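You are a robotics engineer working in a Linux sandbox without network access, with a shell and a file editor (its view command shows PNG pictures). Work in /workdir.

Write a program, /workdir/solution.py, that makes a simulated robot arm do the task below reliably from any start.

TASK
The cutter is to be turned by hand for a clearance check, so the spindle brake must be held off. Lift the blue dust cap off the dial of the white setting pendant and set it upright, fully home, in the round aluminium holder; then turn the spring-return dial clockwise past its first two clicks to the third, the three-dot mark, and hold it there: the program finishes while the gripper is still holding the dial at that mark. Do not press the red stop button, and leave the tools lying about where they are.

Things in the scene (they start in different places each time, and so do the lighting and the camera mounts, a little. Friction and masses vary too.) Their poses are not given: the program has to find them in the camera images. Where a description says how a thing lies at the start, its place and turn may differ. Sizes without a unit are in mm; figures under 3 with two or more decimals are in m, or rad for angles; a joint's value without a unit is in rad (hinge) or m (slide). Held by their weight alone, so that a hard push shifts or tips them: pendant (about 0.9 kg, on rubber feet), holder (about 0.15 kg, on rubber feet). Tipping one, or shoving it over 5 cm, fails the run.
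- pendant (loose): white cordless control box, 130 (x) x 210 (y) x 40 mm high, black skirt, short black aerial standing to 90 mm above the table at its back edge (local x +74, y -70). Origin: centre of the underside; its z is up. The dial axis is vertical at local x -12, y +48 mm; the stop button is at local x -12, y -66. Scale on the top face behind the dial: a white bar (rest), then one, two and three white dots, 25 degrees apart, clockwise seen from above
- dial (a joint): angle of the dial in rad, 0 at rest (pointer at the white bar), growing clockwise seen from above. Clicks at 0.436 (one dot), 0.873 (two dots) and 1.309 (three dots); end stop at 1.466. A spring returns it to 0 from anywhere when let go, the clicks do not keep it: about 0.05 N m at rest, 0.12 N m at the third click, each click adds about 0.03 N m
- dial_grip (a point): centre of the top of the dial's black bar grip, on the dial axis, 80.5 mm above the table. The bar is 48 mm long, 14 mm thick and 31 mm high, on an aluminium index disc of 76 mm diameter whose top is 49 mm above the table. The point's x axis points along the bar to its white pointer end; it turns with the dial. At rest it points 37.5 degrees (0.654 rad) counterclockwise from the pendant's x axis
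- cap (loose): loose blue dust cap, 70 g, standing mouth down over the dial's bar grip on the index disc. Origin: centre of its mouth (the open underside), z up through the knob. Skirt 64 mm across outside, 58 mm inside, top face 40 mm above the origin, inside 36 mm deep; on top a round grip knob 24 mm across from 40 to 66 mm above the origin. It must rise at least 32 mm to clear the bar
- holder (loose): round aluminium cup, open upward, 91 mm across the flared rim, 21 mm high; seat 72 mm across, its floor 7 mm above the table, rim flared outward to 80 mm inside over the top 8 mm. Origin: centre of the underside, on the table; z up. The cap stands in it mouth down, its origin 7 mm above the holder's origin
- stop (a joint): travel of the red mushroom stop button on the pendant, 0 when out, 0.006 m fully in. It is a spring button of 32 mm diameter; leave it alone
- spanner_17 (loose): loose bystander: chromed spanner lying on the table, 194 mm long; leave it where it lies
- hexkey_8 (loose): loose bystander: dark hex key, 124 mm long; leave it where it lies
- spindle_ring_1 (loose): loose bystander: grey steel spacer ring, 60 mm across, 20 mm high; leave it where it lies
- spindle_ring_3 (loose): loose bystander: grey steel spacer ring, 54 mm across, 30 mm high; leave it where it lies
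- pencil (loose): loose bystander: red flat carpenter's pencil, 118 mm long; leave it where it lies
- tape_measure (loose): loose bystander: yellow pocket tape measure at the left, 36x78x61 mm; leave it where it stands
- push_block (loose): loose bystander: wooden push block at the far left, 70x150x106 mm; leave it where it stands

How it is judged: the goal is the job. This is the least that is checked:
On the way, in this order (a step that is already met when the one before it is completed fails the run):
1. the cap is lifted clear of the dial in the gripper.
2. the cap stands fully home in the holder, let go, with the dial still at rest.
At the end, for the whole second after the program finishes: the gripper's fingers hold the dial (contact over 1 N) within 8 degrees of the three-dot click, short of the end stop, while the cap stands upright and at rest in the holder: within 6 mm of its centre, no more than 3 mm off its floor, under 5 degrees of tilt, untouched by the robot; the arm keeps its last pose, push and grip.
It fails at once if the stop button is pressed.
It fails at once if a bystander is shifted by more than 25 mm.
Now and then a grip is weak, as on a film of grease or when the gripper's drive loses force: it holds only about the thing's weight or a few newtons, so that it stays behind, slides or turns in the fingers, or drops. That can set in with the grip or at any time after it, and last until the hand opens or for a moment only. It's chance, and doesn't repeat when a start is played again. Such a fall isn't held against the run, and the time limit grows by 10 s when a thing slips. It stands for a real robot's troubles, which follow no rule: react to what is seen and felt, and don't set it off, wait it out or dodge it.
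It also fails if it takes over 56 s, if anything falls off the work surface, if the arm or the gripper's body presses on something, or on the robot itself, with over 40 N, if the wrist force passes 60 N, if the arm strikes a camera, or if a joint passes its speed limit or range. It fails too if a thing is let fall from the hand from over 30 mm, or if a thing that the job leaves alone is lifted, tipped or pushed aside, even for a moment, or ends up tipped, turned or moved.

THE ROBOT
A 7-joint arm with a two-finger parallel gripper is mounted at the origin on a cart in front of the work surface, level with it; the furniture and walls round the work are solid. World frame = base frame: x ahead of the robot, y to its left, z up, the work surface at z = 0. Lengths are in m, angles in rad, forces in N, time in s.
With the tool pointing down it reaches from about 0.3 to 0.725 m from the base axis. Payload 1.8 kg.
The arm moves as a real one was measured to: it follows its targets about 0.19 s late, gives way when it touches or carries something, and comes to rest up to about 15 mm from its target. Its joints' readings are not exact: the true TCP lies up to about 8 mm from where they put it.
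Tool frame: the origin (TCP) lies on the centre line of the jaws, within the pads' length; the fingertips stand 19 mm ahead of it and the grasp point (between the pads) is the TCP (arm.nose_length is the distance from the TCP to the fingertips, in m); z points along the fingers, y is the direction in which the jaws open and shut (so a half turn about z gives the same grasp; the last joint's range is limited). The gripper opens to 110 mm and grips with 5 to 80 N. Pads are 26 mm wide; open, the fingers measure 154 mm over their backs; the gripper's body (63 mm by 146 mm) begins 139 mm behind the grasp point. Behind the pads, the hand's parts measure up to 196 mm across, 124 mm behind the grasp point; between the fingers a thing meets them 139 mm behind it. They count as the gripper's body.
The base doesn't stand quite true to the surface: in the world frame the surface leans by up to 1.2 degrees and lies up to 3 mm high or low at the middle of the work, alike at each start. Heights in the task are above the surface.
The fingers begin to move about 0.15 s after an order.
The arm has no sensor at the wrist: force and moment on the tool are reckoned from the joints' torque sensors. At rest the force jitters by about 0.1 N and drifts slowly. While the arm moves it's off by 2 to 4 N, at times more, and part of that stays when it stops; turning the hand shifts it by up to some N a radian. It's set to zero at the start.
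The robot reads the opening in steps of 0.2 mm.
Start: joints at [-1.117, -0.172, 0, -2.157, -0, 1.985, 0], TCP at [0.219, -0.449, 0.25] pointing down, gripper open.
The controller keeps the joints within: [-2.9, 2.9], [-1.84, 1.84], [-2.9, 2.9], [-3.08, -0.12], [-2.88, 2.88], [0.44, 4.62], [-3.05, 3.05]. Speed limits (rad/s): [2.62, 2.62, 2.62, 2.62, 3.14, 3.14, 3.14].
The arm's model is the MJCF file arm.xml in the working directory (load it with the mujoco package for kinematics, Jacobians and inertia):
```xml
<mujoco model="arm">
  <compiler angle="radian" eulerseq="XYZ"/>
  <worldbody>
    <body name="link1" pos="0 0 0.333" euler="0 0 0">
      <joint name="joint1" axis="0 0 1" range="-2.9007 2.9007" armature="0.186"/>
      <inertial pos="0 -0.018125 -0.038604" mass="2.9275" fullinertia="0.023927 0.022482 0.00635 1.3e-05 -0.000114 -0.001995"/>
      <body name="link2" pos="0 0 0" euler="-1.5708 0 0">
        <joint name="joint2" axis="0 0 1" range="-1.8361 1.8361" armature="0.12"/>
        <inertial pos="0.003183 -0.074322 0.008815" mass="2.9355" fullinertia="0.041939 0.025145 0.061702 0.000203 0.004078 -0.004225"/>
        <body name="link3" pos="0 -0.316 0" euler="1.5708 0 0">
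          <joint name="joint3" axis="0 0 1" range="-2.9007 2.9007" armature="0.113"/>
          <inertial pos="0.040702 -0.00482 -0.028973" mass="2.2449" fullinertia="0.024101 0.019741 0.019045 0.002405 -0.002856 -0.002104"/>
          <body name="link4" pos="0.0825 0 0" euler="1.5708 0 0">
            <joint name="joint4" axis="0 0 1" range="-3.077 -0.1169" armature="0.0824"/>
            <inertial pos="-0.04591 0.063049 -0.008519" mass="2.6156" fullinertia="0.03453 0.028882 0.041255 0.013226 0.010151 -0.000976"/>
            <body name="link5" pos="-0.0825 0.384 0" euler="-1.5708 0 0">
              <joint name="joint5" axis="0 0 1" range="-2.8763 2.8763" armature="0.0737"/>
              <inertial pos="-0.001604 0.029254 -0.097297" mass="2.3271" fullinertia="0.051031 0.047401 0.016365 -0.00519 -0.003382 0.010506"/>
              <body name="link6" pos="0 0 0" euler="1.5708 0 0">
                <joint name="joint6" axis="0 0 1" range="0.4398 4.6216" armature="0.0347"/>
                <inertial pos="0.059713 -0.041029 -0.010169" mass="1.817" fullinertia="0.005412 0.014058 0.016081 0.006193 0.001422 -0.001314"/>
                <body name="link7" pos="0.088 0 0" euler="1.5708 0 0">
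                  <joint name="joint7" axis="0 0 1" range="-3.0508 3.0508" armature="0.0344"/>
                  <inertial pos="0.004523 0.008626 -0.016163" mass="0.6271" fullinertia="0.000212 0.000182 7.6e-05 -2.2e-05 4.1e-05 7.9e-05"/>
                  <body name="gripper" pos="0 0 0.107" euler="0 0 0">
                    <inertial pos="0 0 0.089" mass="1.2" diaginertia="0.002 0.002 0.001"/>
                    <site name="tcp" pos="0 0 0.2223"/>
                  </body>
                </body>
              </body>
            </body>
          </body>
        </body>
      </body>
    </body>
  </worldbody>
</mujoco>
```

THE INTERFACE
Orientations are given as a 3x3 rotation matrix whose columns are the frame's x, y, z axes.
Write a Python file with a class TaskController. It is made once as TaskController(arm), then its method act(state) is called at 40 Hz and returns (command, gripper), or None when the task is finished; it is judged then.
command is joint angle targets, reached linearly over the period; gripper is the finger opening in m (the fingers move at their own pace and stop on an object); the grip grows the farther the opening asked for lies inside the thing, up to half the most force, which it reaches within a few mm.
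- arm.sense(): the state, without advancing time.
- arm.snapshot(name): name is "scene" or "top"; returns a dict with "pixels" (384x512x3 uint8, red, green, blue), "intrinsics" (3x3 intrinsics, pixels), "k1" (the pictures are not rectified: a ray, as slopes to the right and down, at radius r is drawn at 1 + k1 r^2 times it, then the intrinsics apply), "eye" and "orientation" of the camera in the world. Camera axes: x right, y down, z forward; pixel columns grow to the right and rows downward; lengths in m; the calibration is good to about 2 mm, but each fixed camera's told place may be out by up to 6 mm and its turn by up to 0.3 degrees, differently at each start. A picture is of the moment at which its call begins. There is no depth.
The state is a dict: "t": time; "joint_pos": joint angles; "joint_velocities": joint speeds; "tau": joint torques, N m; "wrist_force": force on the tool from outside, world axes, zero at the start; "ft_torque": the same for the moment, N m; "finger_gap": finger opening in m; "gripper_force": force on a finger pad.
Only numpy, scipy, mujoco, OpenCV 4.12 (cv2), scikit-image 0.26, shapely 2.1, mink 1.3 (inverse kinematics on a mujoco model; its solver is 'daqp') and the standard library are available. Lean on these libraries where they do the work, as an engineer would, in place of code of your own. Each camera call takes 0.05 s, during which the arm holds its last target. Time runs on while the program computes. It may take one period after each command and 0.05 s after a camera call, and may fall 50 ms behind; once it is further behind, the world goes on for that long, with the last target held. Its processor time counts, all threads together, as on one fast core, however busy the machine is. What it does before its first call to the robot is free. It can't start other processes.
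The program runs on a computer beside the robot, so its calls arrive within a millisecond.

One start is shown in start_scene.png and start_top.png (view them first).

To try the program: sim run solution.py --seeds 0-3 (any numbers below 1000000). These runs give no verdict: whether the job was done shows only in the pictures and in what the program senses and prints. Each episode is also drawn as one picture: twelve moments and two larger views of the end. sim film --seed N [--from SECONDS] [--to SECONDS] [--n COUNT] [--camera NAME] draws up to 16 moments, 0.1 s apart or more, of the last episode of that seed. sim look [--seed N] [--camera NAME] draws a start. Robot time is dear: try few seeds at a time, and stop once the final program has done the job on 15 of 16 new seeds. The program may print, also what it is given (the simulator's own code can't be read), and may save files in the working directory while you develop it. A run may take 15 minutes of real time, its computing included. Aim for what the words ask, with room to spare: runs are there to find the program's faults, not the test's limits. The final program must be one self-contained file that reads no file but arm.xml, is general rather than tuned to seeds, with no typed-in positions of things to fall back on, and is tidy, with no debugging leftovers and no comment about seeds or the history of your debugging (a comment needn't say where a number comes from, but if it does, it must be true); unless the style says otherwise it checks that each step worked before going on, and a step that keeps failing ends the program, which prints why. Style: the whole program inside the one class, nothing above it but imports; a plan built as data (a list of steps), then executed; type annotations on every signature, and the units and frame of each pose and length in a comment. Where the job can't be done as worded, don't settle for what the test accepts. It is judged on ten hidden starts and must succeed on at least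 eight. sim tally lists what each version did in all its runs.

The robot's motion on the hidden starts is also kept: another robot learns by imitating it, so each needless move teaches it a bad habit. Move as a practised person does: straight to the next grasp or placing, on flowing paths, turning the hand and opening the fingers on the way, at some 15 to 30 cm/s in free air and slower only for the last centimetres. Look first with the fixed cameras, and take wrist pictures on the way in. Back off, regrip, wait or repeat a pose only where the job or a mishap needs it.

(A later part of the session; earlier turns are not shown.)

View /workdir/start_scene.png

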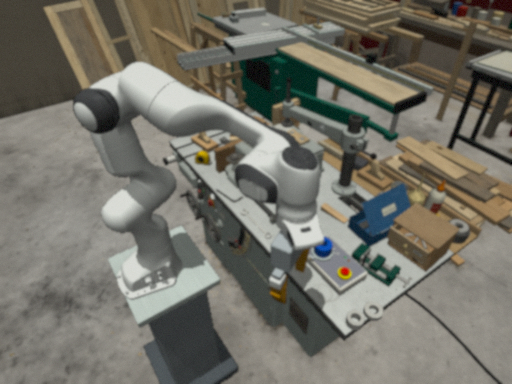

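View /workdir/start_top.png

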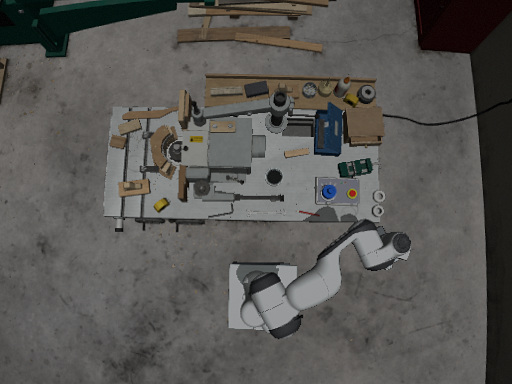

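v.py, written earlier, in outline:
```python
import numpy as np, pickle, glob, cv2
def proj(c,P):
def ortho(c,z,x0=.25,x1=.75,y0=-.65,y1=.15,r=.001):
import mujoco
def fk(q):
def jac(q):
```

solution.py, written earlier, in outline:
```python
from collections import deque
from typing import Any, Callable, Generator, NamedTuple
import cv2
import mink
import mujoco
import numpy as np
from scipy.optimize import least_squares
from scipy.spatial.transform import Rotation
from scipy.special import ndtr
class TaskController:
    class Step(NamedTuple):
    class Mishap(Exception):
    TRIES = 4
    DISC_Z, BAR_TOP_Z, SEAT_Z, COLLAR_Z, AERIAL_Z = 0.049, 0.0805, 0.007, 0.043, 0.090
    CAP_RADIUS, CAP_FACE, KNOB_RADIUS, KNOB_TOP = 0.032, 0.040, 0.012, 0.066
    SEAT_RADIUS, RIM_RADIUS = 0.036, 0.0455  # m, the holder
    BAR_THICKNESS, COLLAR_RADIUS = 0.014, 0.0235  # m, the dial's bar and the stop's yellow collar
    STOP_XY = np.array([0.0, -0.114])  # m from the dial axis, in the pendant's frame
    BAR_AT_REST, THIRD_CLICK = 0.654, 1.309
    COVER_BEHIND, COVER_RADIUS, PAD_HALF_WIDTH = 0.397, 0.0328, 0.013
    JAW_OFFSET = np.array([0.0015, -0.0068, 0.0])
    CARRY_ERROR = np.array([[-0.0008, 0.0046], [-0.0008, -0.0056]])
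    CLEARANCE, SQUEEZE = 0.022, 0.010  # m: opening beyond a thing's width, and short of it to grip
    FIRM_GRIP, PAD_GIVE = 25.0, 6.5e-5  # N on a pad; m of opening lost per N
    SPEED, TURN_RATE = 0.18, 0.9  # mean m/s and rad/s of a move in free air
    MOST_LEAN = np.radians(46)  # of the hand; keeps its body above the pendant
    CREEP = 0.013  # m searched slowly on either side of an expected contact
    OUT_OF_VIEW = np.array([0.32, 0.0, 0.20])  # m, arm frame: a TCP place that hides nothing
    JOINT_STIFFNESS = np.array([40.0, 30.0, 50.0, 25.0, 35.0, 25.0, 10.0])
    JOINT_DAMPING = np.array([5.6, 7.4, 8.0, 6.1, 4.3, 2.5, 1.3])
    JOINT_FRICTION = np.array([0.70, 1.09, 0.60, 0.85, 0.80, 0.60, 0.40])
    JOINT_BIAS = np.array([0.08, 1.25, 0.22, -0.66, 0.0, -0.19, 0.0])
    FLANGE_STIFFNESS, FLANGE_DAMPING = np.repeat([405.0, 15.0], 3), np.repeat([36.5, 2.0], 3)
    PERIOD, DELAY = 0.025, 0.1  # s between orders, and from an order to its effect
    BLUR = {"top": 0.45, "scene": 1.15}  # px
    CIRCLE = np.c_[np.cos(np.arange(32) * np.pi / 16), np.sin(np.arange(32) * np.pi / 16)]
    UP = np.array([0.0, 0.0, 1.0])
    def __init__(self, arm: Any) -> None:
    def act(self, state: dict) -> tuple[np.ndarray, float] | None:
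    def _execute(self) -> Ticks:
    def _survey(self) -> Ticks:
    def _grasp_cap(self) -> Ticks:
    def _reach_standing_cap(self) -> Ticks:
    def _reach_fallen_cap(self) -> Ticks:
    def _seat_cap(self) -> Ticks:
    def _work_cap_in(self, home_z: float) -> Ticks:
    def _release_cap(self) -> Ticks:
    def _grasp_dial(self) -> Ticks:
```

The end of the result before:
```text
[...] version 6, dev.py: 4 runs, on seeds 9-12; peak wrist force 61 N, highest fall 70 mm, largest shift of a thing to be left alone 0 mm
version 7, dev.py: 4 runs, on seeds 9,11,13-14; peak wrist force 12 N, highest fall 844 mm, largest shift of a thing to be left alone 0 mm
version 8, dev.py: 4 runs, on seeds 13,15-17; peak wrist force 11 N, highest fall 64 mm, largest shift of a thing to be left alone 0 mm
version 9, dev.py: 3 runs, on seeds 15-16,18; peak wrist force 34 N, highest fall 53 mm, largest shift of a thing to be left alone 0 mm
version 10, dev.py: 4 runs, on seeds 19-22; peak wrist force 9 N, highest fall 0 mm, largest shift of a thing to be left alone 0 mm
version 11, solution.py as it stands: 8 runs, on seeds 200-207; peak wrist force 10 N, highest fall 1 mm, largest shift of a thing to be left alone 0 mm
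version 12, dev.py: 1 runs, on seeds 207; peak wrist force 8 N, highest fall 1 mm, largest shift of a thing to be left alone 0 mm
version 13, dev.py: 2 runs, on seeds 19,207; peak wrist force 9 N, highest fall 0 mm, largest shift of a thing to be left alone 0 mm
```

```bash
cd /workdir && sed -n 266,570p solution.py
```

View /workdir/start_top.png

View /workdir/start_scene.png

```text
        position = self._tcp()[0]
        self._anchor(np.r_[position, self._goal()[3:]])
        self._add_move(np.r_[(home_z - self.CREEP - position[2]) * self.UP, 0.0, 0.0], 0.9)
        return (yield from self._descend_to_contact(home_z, holding=True))

    def _release_cap(self) -> Ticks:
        """Open the jaws and check, by the height felt and by sight, that the cap is home."""
        self.jaws = self.cap_width + self.CLEARANCE
        if not (yield from self._wait(1.0, lambda: self.state["finger_gap"] > self.jaws - 0.008)):
            raise self.Mishap("the jaws have not opened")
        if self._goal()[4]:
            self._add_move(np.r_[-0.045 * self._tcp()[1][:, 2], 0.0, 0.0], 0.55)
            yield from self._wait(self._time_left())
        if not self._is_home(self.cap, self.cap_axis):
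            raise self.Mishap("the cap did not come to stand on the holder's floor")
        if self._sight_cap(self.cap, 0.012) is None:
            raise self.Mishap("the cap is not seen standing in the holder")

    def _grasp_dial(self) -> Ticks:
        """Come down round the dial's bar and take it."""
        self.jaws, goal = 2 * self.KNOB_RADIUS + self.CLEARANCE, self._dial_grasp()
        if np.abs(goal - self._goal()).max() > 0.008:
            self._fly(goal, self._travel_z())
            yield from self._wait(self._time_left() - 0.2)
        self.jaws = self.BAR_THICKNESS - self.SQUEEZE
        yield from self._wait(self._time_left())
        if self._tcp()[0][2] > goal[2] + 0.008:
            raise self.Mishap("the fingers came down on the bar")
        self.yielding = True
        yield from self._grip(self.BAR_THICKNESS)

    def _turn_dial(self) -> Ticks:
        """Turn to the third click, and check the grip and the angle against the pendant."""
        self._anchor(np.r_[self._tcp()[0], self._goal()[3:]])
        start = self._tcp()[0]
        pendant_yaw = self.pendant_yaw
        for _ in range(self.TRIES):
            mark = pendant_yaw + self.BAR_AT_REST - self.THIRD_CLICK
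            turn = self._nearest_grasp_yaw(mark, self._hand_pose()[3] - 0.5) - self._hand_pose()[3]
            if abs(turn) < np.radians(3):
                return
            self._add_move(np.r_[0.0, 0.0, 0.0, turn, 0.0], 0.4 + abs(turn) * 0.8)
            if (yield from self._wait(self._time_left() + 0.15, self._bar_has_slipped)):
                raise self.Mishap("the bar has turned in the fingers")
            pendant_yaw = self.pendant_yaw + self._pendant_twist(self._tcp()[0] - start)
            yield
            if self._bar_has_slipped() or not self._holds(self.BAR_THICKNESS, self.FIRM_GRIP):
                raise self.Mishap("the grip on the bar is weak")
        raise self.Mishap("the dial does not stay at the mark")

    # ------------------------------------------------------------------ mending

    def _wait_for_new_picture(self) -> Ticks:
        yield from self._wait(0.2)
        return "survey"

    def _find_cap_again(self) -> Ticks:
        """Open the hand and find the cap: on the dial if it stayed behind, else wherever it is."""
        self._brake()
        self.jaws = self.cap_width + self.CLEARANCE
        yield from self._wait(0.4)
        if self.scene_tied and self._cap_is_on_dial():
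            if (seen := self._sight_cap(self.cap, 0.007)) is not None:
                self.cap = seen
                return "grasp the cap"
        yaw = np.clip(self._goal()[3], -1.5, 1.5)
        self._fly(np.r_[self.OUT_OF_VIEW, yaw, 0.0], self.OUT_OF_VIEW[2])
        yield from self._wait(self._time_left())
        for _ in range(6):  # until the cap has stopped rolling
            top = self._look("top")
            self.cap, self.cap_axis = self._locate_cap(top, self._look("scene"))
            moved = (self._blue(top["pixels"]) > 0) ^ (self._blue(self._look("top")["pixels"]) > 0)
            column, row = self._project(top, self.cap).astype(int)
            if moved[row - 14:row + 14, column - 14:column + 14].sum() < 10:
                break
        holder = self._find_holder(top)  # the cap may have knocked it, or may be hiding it
        if (holder is not None and np.linalg.norm(holder - self.holder) < 0.04
                and np.linalg.norm((holder - self.cap)[:2]) > self.RIM_RADIUS + self.CAP_RADIUS):
            self.holder = holder
        return "grasp the cap"

    def _let_dial_back(self) -> Ticks:
        """Guide the dial back to rest and open the hand for a fresh grip."""
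        self._brake()
        turn = self._dial_grasp()[3] - self._goal()[3]
        self._add_move(np.r_[0.0, 0.0, 0.0, turn, 0.0], 0.3 + abs(turn) * 0.7)
        yield from self._wait(self._time_left() - 0.2)
        self.jaws = self.BAR_THICKNESS + self.CLEARANCE
        yield from self._wait(0.5)
        self.yielding = False
        return "grasp the dial"

    # ------------------------------------------------------------------ feeling

    def _tick(self) -> Ticks:
        """Let one period pass, and stop the arm if something holds it back."""
        yield
        if np.linalg.norm(self._tcp()[0] - self._reference(self.clock - self.DELAY)[:3]) > 0.014:
            self._anchor(self._hand_pose())
            self.pickup_lean = abs(self._goal()[4]) / 2
            raise self.Mishap("the arm is blocked")

    def _wait(self, seconds: float, until: Callable[[], bool] = lambda: False) -> Ticks:
        """Let the moves run for a time; returns whether `until` cut it short."""
        end = self.clock + seconds
        while self.clock < end:
            if until():
                return True
            yield from self._tick()
        return False

    def _held_width(self) -> float:
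        """Width (m) of what is between the pads, which give under the grip."""
        return self.state["finger_gap"] + self.PAD_GIVE * self.state["gripper_force"]

    def _holds(self, width: float, force: float = 0.0) -> bool:
        """Whether the jaws are shut on something this wide (m) with at least this force (N)."""
        return abs(self._held_width() - width) < 0.004 and self.state["gripper_force"] >= force

    def _bar_has_slipped(self) -> bool:
        """A bar that lags behind the hand wedges the jaws apart."""
        return abs(self._held_width() - self.BAR_THICKNESS) > 0.0025

    def _grip(self, width: float) -> Ticks:
        """Wait for the closing jaws to hold something this wide (m)."""
        if not (yield from self._wait(0.6, lambda: self._holds(width, self.FIRM_GRIP))):
            raise self.Mishap(f"no firm grip: {self.state['gripper_force']:.0f} N "
                              f"at {self.state['finger_gap'] * 1000:.0f} mm")

    def _descend_to_contact(self, expected_z: float, holding: bool = False) -> Ticks:
        """Move on until the TCP is held up near a height (m, arm frame); returns if it was."""
        while self._time_left() > -0.1:
            yield from self._tick()
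            if holding and not self._holds(self.cap_width):
                raise self.Mishap("the cap has slipped out of the fingers")
            position = self._tcp()[0]
            due = self._reference(self.clock - self.DELAY)
            over_goal = np.linalg.norm((position - self._goal()[:3])[:2]) < 0.006
            speed = self._jacobian(0.0)[2] @ self.state["joint_velocities"]
            push = 0.002 if position[2] < expected_z + 0.004 else 0.004  # presses on past a graze
            stalled = position[2] - due[2] > push and speed > -0.008
            tips_loaded = not holding and self.state["gripper_force"] > 2.0
            if over_goal and position[2] < expected_z + 0.035 and (stalled or tips_loaded):
                self._anchor(np.r_[position, self._goal()[3:]])
                return True
        return False

    def _cap_is_on_dial(self) -> bool:
        """Whether the cap was last known to stand where it started."""
        return np.linalg.norm(self.cap - self.dial - self.DISC_Z * self.UP) < 0.012

    def _is_home(self, mouth: np.ndarray, axis: np.ndarray) -> bool:
        """Whether a cap (m, arm frame) stands on the holder's floor, as near as can be told."""
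        offset = mouth - self.holder - self.SEAT_Z * self.UP
        return axis[2] == 1.0 and np.linalg.norm(offset[:2]) < 0.012 and offset[2] < 0.0045

    # ------------------------------------------------------------------ moving

    def _tcp(self) -> tuple[np.ndarray, np.ndarray]:
        """The TCP's position (m) and axes in the arm frame, from the joints' readings."""
        self.data.qpos[:] = self.state["joint_pos"]
        mujoco.mj_fwdPosition(self.model, self.data)
        return self.data.site_xpos[0].copy(), self.data.site_xmat[0].reshape(3, 3).copy()

    def _jacobian(self, behind: float) -> np.ndarray:
        """Jacobian, as of the last _tcp call, of the point this far (m) behind the TCP."""
        jacobian = np.zeros((6, 7))
        point = self.data.site_xpos[0] - behind * self.data.site_xmat[0].reshape(3, 3)[:, 2]
        mujoco.mj_jac(self.model, self.data, jacobian[:3], jacobian[3:], point,
                      self.model.body("gripper").id)
        return jacobian

    def _hand_pose(self) -> np.ndarray:
        """The hand pose (m and rad, arm frame) that the joints read."""
        position, axes = self._tcp()
        yaw = np.arctan2(axes[0, 1], -axes[1, 1])
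        return np.r_[position, yaw, np.arcsin(-axes[2, 0])]

    @staticmethod
    def _axes(pose: np.ndarray) -> np.ndarray:
        """The tool's axes in the arm frame at a hand pose."""
        return Rotation.from_euler("ZYX", [pose[3], pose[4], np.pi]).as_matrix()

    @staticmethod
    def _nearest_grasp_yaw(heading: float, near: float) -> float:
        """Of the yaws (rad) half a turn apart that give the same grasp, the one nearest another."""
        return near + (heading - near + np.pi / 2) % np.pi - np.pi / 2

    def _dial_grasp(self) -> np.ndarray:
        """Hand pose on the bar, a little clockwise of rest so that the dial can give way to it."""
        yaw = self._nearest_grasp_yaw(self.pendant_yaw + self.BAR_AT_REST, self.THIRD_CLICK / 2)
        return np.r_[self.dial + (self.DISC_Z + 0.007 + self.nose) * self.UP, yaw - 0.025, 0.0]

    def _travel_z(self) -> float:
        """Height of the TCP (m, arm frame) at which the fingertips clear the uncapped pendant."""
        return self.dial[2] + self.AERIAL_Z + 0.015 + self.nose

    def _anchor(self, pose: np.ndarray) -> None:
        """Drop all moves and stay at a hand pose."""
        self.origin, self.moves = pose, []
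        self.history.clear()
        self.ik.update(self.state["joint_pos"])

    def _brake(self) -> None:
        """Replace all moves by the second half of one that fades out from the present speed."""
        pose, duration = self._reference(self.clock), 0.5
        speed = (self._reference(self.clock + 1e-3) - pose) / 1e-3
        change = speed * duration / 1.875
        self.origin, self.moves = pose - change / 2, [(self.clock - duration / 2, duration, change)]

    def _add_move(self, change: np.ndarray, duration: float, delay: float = 0.0) -> None:
        """Add a minimum-jerk change of hand pose; overlapping moves blend into one path."""
        self.moves.append((self.clock + max(delay, 0.0), duration, change))

    def _reference(self, time: float) -> np.ndarray:
        """The hand pose (m and rad, arm frame) that the moves ask for at a time on the clock."""
        pose = self.origin.copy()
        for start, duration, change in self.moves:
            share = min(max((time - start) / duration, 0.0), 1.0)
            pose += change * share ** 3 * (10 - 15 * share + 6 * share ** 2)
        return pose

    def _goal(self) -> np.ndarray:
        """The hand pose (m and rad, arm frame) at which the moves end."""
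        return self._reference(np.inf)

    def _time_left(self) -> float:
        """Seconds until the arm has finished its moves."""
        ends = [start + duration + self.DELAY for start, duration, _ in self.moves]
        return max(ends, default=self.clock) - self.clock

    def _fly(self, goal: np.ndarray, over: float, creep: bool = False) -> None:
        """Arc to a hand pose, crossing no lower than `over` (m, arm frame).

        The hand crosses pointing down, and leans only above either end. With `creep` the last
        stretch is slow and runs on past the goal, to be ended by contact.
        """
        _, _, lift, _, pitch = np.eye(5)
        start, delay = self._goal(), 0.0
        if np.linalg.norm((goal - start)[:2]) < 0.008 and np.abs(goal - start)[3:].max() < 0.1:
            over = max(start[2], goal[2] + self.CREEP * creep)
        if (rise := over - start[2]) > 0:
            self._add_move(rise * lift, 0.35 + 4 * rise)
            delay = 0.5 * (0.35 + 4 * rise)
        if start[4]:
            self._add_move(-start[4] * pitch, 0.3 + 1.5 * abs(start[4]), delay)
            delay += abs(start[4])
        across = np.r_[goal[:2] - start[:2], min(rise, 0.0), goal[3] - start[3], 0.0]
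        length = np.linalg.norm(across[:3])
        duration = max(length / self.SPEED, abs(across[3]) / self.TURN_RATE,
                       0.3 + 1.5 * length ** 0.5)
        self._add_move(across, duration, delay)
        delay += 0.9 * duration
        if goal[4]:
            self._add_move(goal[4] * pitch, 0.3 + 1.5 * abs(goal[4]), delay - 0.1)
            delay += 0.2 + 1.5 * abs(goal[4])
        fall = over - goal[2] - self.CREEP * creep
        fall_time = 0.4 + 4 * fall
        self._add_move(-fall * lift, fall_time, delay - fall_time / 2)
        if creep:
            self._add_move(-2 * self.CREEP * lift, 1.1, delay + fall_time / 2 - 0.45)

    def _solve(self, ik: mink.Configuration, pose: np.ndarray) -> np.ndarray:
        """Move a configuration on to a nearby hand pose; returns its joint angles."""
        self.ik_tasks[0].set_target(mink.SE3.from_rotation_and_translation(
            mink.SO3.from_matrix(self._axes(pose)), pose[:3]))
        for _ in range(2):
            ik.integrate_inplace(mink.solve_ik(ik, self.ik_tasks, 1.0, "daqp", 1e-5), 1.0)
        return ik.q

    def _can_reach(self, goal: np.ndarray) -> bool:
        """Whether the arm gets to a hand pose without its elbow or its wrist coming straight."""
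        ik, plumb = mink.Configuration(self.model, self.ik.q), np.r_[goal[:4], 0.0]
        path = np.vstack([np.linspace(self._goal(), plumb, 15), np.linspace(plumb, goal, 10)])
        angles = np.array([self._solve(ik, pose) for pose in path])
        swivel, elbow, wrist = np.abs(angles[:, 2]).max(), angles[:, 3].max(), angles[:, 5].max()
        return swivel < 0.3 and elbow < -0.9 and wrist < 2.9

    def _joint_targets(self) -> np.ndarray:
        """Targets that make the soft, lagging arm follow the reference: its model run backwards."""
        ahead = self._solve(self.ik, self._reference(self.clock + self.PERIOD))
        self.history.extend([ahead] * (1 if self.history else self.history.maxlen))
        path = np.array(self.history)  # rows: from before the delay to one period ahead
        rates = np.gradient(path, self.PERIOD, axis=0)
        angles, speeds = path[-2], rates[-2]
        accelerations = np.diff(path[-3:], 2, axis=0)[0] / self.PERIOD ** 2
        error = path[1] - self.state["joint_pos"]
        error += 0.15 * (rates[1] - self.state["joint_velocities"])  # looking ahead damps it
        if self.yielding:
            error[:6] = 0.0

        self._tcp()
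        jacobian = self._jacobian(self.model.site("tcp").pos[2])
        stiffness = np.diag(self.JOINT_STIFFNESS) + jacobian.T * self.FLANGE_STIFFNESS @ jacobian
        damping = np.diag(self.JOINT_DAMPING) + jacobian.T * self.FLANGE_DAMPING @ jacobian
        inertial = np.zeros(7)
        mujoco.mj_mulM(self.model, self.data, inertial, accelerations)
        friction = self.JOINT_FRICTION * np.tanh((speeds + 2.0 * error) / 0.008)
        torque = inertial + damping @ speeds + friction - self.JOINT_BIAS
        targets = angles + np.linalg.solve(stiffness, torque) + 0.5 * error
        return np.clip(targets, *(self.model.jnt_range + [0.03, -0.03]).T)

    # ------------------------------------------------------------------ seeing

    def _look(self, name: str) -> dict:
```

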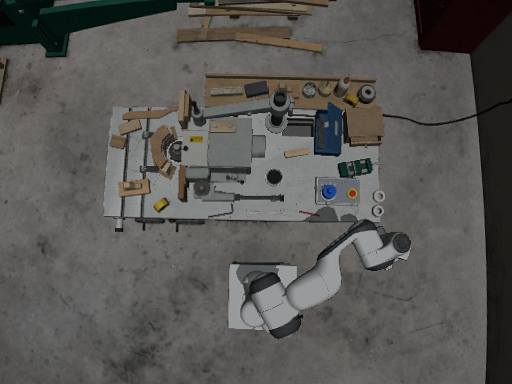

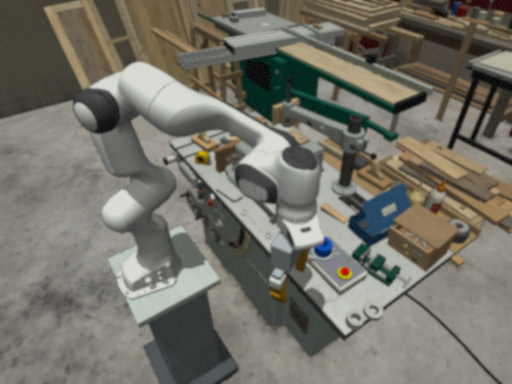

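```bash
cd /workdir && export OMP_NUM_THREADS=1 && cat > seat.py <<'E'
from v import *
from solution import TaskController as T
import sys
np.set_printoptions(precision=1,suppress=True,linewidth=220)
class Arm: nose_length=.019
rows=[]
for g in sorted(glob.glob('d/r*.pk'))[-int(sys.argv[1]):]:
  try:
    L,R=pickle.load(open(g,'rb')); c=T(Arm()); e=R[-1]
    A={k:np.array([l[k] for l in L]) for k in L[0]}; t=A['t']; p=A['pose']; G=A['g']
    h=e['holder']; d=e['dial']
    rel=[i for i in range(1,len(t)) if G[i]>.04 and G[i-1]<.02]
    if not rel: continue
    i=rel[0]
    if np.linalg.norm(p[i,:2]-h[:2])>.02 or t[-1]>13: continue
    gi=[k for k in range(1,len(t)) if G[k]<.02 and G[k-1]>.04][0]
    mk=lambda r:dict(r['v'],pixels=r['v']['pixels'].astype(float),eye=r['v']['eye']-r['shift']+e['shift'])
    m,f=c._fit_cap(mk(e),h+[0,0,.007],np.eye(3)[:2])
    j=i
    while p[j,2]<p[i,2]+.012: j-=1
    dF=A['wrist_force'][i]-A['wrist_force'][j]
    rows.append((h[1]-d[1],g[-9:-3],'dial',d[:2]*1e3,'hold',h[:2]*1e3,'tcp-h',(p[i,:2]-h[:2])*1e3,'z',round((p[i,2]-d[2]-.007-.059)*1e3,1),'dF',dF,'dxy',((p[i]-A['ref'][i-1])-(p[j]-A['ref'][j]))[:2]*1e3,'final',(m-h)[:2]*1e3))
  except Exception as x: print(g,x)
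for r in sorted(rows,key=lambda r:r[0]): print(*r[1:])
E
python seat.py 46; cat off2.py | head -60; cat f3.py
```

```text
668710 dial [542.9 -92.2] hold [ 479.  -437.2] tcp-h [-0.7  1.1] z 5.0 dF [-4.3  0.6 14.1] dxy [-0.8  0.3] final [-2.1  2. ]
949880 dial [ 552.5 -110.6] hold [ 429.1 -438.1] tcp-h [ 0.5 -0.2] z 5.9 dF [-0.8 -0.6  8.4] dxy [ 0.4 -1.2] final [-2.4  0.2]
460126 dial [ 554.6 -142.5] hold [ 505.6 -460.2] tcp-h [-0.3 -0.1] z 4.2 dF [-1.4 -1.   2. ] dxy [ 0.5 -0.5] final [ 1.3 -1.1]
468610 dial [560.  -93.1] hold [ 438.6 -392.5] tcp-h [-0.3 -0.2] z 4.6 dF [-3.5  2.4 10.1] dxy [-0.2 -0.2] final [-1.9  0.7]
644458 dial [ 561.6 -142.6] hold [ 449.3 -402.5] tcp-h [ 1.5 -0.7] z 5.0 dF [-2.4  3.7 10.7] dxy [-0.3 -0. ] final [-1.3  2.3]
815392 dial [ 540.6 -140.3] hold [ 499.9 -399.3] tcp-h [-0.4 -0.3] z 3.9 dF [-2.4  0.1  7.8] dxy [-0.3 -0.2] final [-2.5  0.3]
181309 dial [ 555.  -107.6] hold [ 459.2 -365.4] tcp-h [ 1.7 -0.5] z 5.2 dF [-2.4  2.2 10.2] dxy [-0.2  0.2] final [1.9 1.8]
634946 dial [ 542.  -152.8] hold [ 463.6 -407. ] tcp-h [ 0.2 -0.3] z -0.5 dF [-1.4  0.8  7. ] dxy [ 0.5 -0.4] final [2.3 0.7]
051931 dial [ 510.1 -196.4] hold [ 435.  -424.8] tcp-h [ 0.9 -0.3] z 6.1 dF [-1.3 -0.1 10.4] dxy [ 0.9 -1.1] final [-1.8  0.7]
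568540 dial [564.1 -66.6] hold [ 417.6 -294.9] tcp-h [ 1.8 -0.9] z 0.7 dF [-1.6  0.5  7.3] dxy [ 0.2 -0.2] final [ 3.2 -0.4]
973120 dial [ 535.3 -169.3] hold [ 437.2 -397.3] tcp-h [ 1.7 -0.4] z 5.1 dF [-2.5  2.4 10.8] dxy [-0.3  0.1] final [-0.   1.3]
147700 dial [ 535.3 -169.3] hold [ 437.2 -397.3] tcp-h [ 0.3 -0.4] z 5.8 dF [-1.6 -0.3  1.1] dxy [ 0.3 -0.3] final [ 5.4 10.5]
562734 dial [ 489.4 -240.9] hold [ 593.2 -117.7] tcp-h [-3.8  1.3] z 3.2 dF [-1.9  2.3  6.8] dxy [-0.2 -0.6] final [-5.7  1.8]
015871 dial [ 502.9 -304.3] hold [ 566.4 -158.6] tcp-h [ 0.4 -1. ] z 5.0 dF [-3.9  1.2 18.9] dxy [1.2 0.1] final [ 0.2 -1.2]
472472 dial [ 510.  -198.2] hold [567.7 -27.9] tcp-h [ 1.1 -0.3] z 10.9 dF [0.4 0.2 2.9] dxy [2.  0.8] final [-0.6 -1.8]
547945 dial [ 506.9 -200.8] hold [564.7 -30.5] tcp-h [ 0.9 -0.2] z 3.9 dF [-2.3 -0.5 10.7] dxy [ 0.9 -0. ] final [ 0.2 -1.9]
565480 dial [ 537.4 -192.5] hold [611.4 -19.7] tcp-h [ 0.6 -0.9] z 5.1 dF [-2.1 -0.4 10.9] dxy [ 1.4 -0. ] final [ 0.1 -2.3]
from v import *
from solution import TaskController as T
import time
np.set_printoptions(precision=1,suppress=True,linewidth=170)
class Arm:
    nose_length=.019
    def snapshot(s,n): return s.d[n]
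    def sense(s): return s.d['st']
ims=[]
for f,g in zip(sorted(glob.glob('d/m*.pk')),sorted(glob.glob('d/r*.pk'))):
    L,P=pickle.load(open(f,'rb')); a=Arm(); a.d=P[0]; c=T(a); c.act(a.d['st']); print(c.dial*1e3,np.degrees(c.pendant_yaw))
    V=[]
    for d in P[3:4]: a.d=d; V.append(c._look('scene'))
    L,R=pickle.load(open(g,'rb')); mk=lambda r:dict(r['v'],pixels=r['v']['pixels'].astype(float),eye=r['v']['eye']-r['shift']+c.eye_shift[r['name']])
    for r in R[1:3]: V.append(mk(r))
    W=np.array([[-np.sin(c.view_yaw), np.cos(c.view_yaw), 0.0],[0,0,1]]); st=c.dial+.114*np.array([np.sin(c.pendant_yaw),-np.cos(c.pendant_yaw),0])+[0,0,.043]
    for v in V:
        s,m=c._fit_skirt(v,c.cap); s2,m2=c._fit_cap(v,c.cap,W); y,m3=c._fit_stop(v,st)
        print('skirt',W@(s-c.cap)*1e3,round(m,2),'cap',W@(s2-c.cap)*1e3,round(m2,2),'stop',W@(y-st)*1e3,(y-st)*1e3,round(m3,2))
    c._tie_scene_camera(V[1])
    for i in range(1,len(R)-1):
        if R[i]['name']=='top': t=time.process_time(); m,ax=c._locate_cap(mk(R[i]),mk(R[i+1])); print((m-c.cap)*1e3,ax*100,time.process_time()-t)
    for v,sh in ((V[0],None),):
        v=dict(v); y,_=c._fit_stop(v,st); v['eye']=v['eye']+st-y
        u=c._project(v,c.cap).astype(int)+[-14,-20]; p=v['pixels'][u[1]:u[1]+30,u[0]:u[0]+30]; row=[]
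        for q in (p,np.dstack([np.clip((p[...,2]-p[...,1])*3,0,255)]*3)):
            q=cv2.resize(q.astype(np.uint8),None,fx=28,fy=28,interpolation=0)
            for w in (c._project(v,np.vstack(c._cap_shape(c.cap,c.UP)))-u+.5)*28: cv2.circle(q,tuple(w.astype(int)),3,(255,0,0),-1)
            row.append(q)
        ims.append(np.hstack(row))
cv2.imwrite('a.png',np.vstack(ims)[...,::-1])
from v import *
from solution import TaskController as T
class Arm: nose_length=.019
c=T(Arm()); rows=[]
for g in sorted(glob.glob('d/r*.pk'))[-2:]:
    L,R=pickle.load(open(g,'rb')); im=[]
    for r in R[3:10]:
        m=r['cap']; u=c._project(r['v'],m+[0,0,.035]).astype(int)-20; q=cv2.resize(r['v']['pixels'][u[1]:u[1]+40,u[0]:u[0]+40],None,fx=11,fy=11,interpolation=cv2.INTER_CUBIC)
        for w in (c._project(r['v'],np.vstack(c._cap_shape(m,c.UP)))-u+.5)*11: cv2.circle(q,tuple(w.astype(int)),1,(255,255,0),-1)
        im.append(q)
    rows+=[np.hstack(im[:4]),np.hstack(im[4:]+[im[0]*0])]
cv2.imwrite('c.png',np.vstack(rows)[...,::-1])
```

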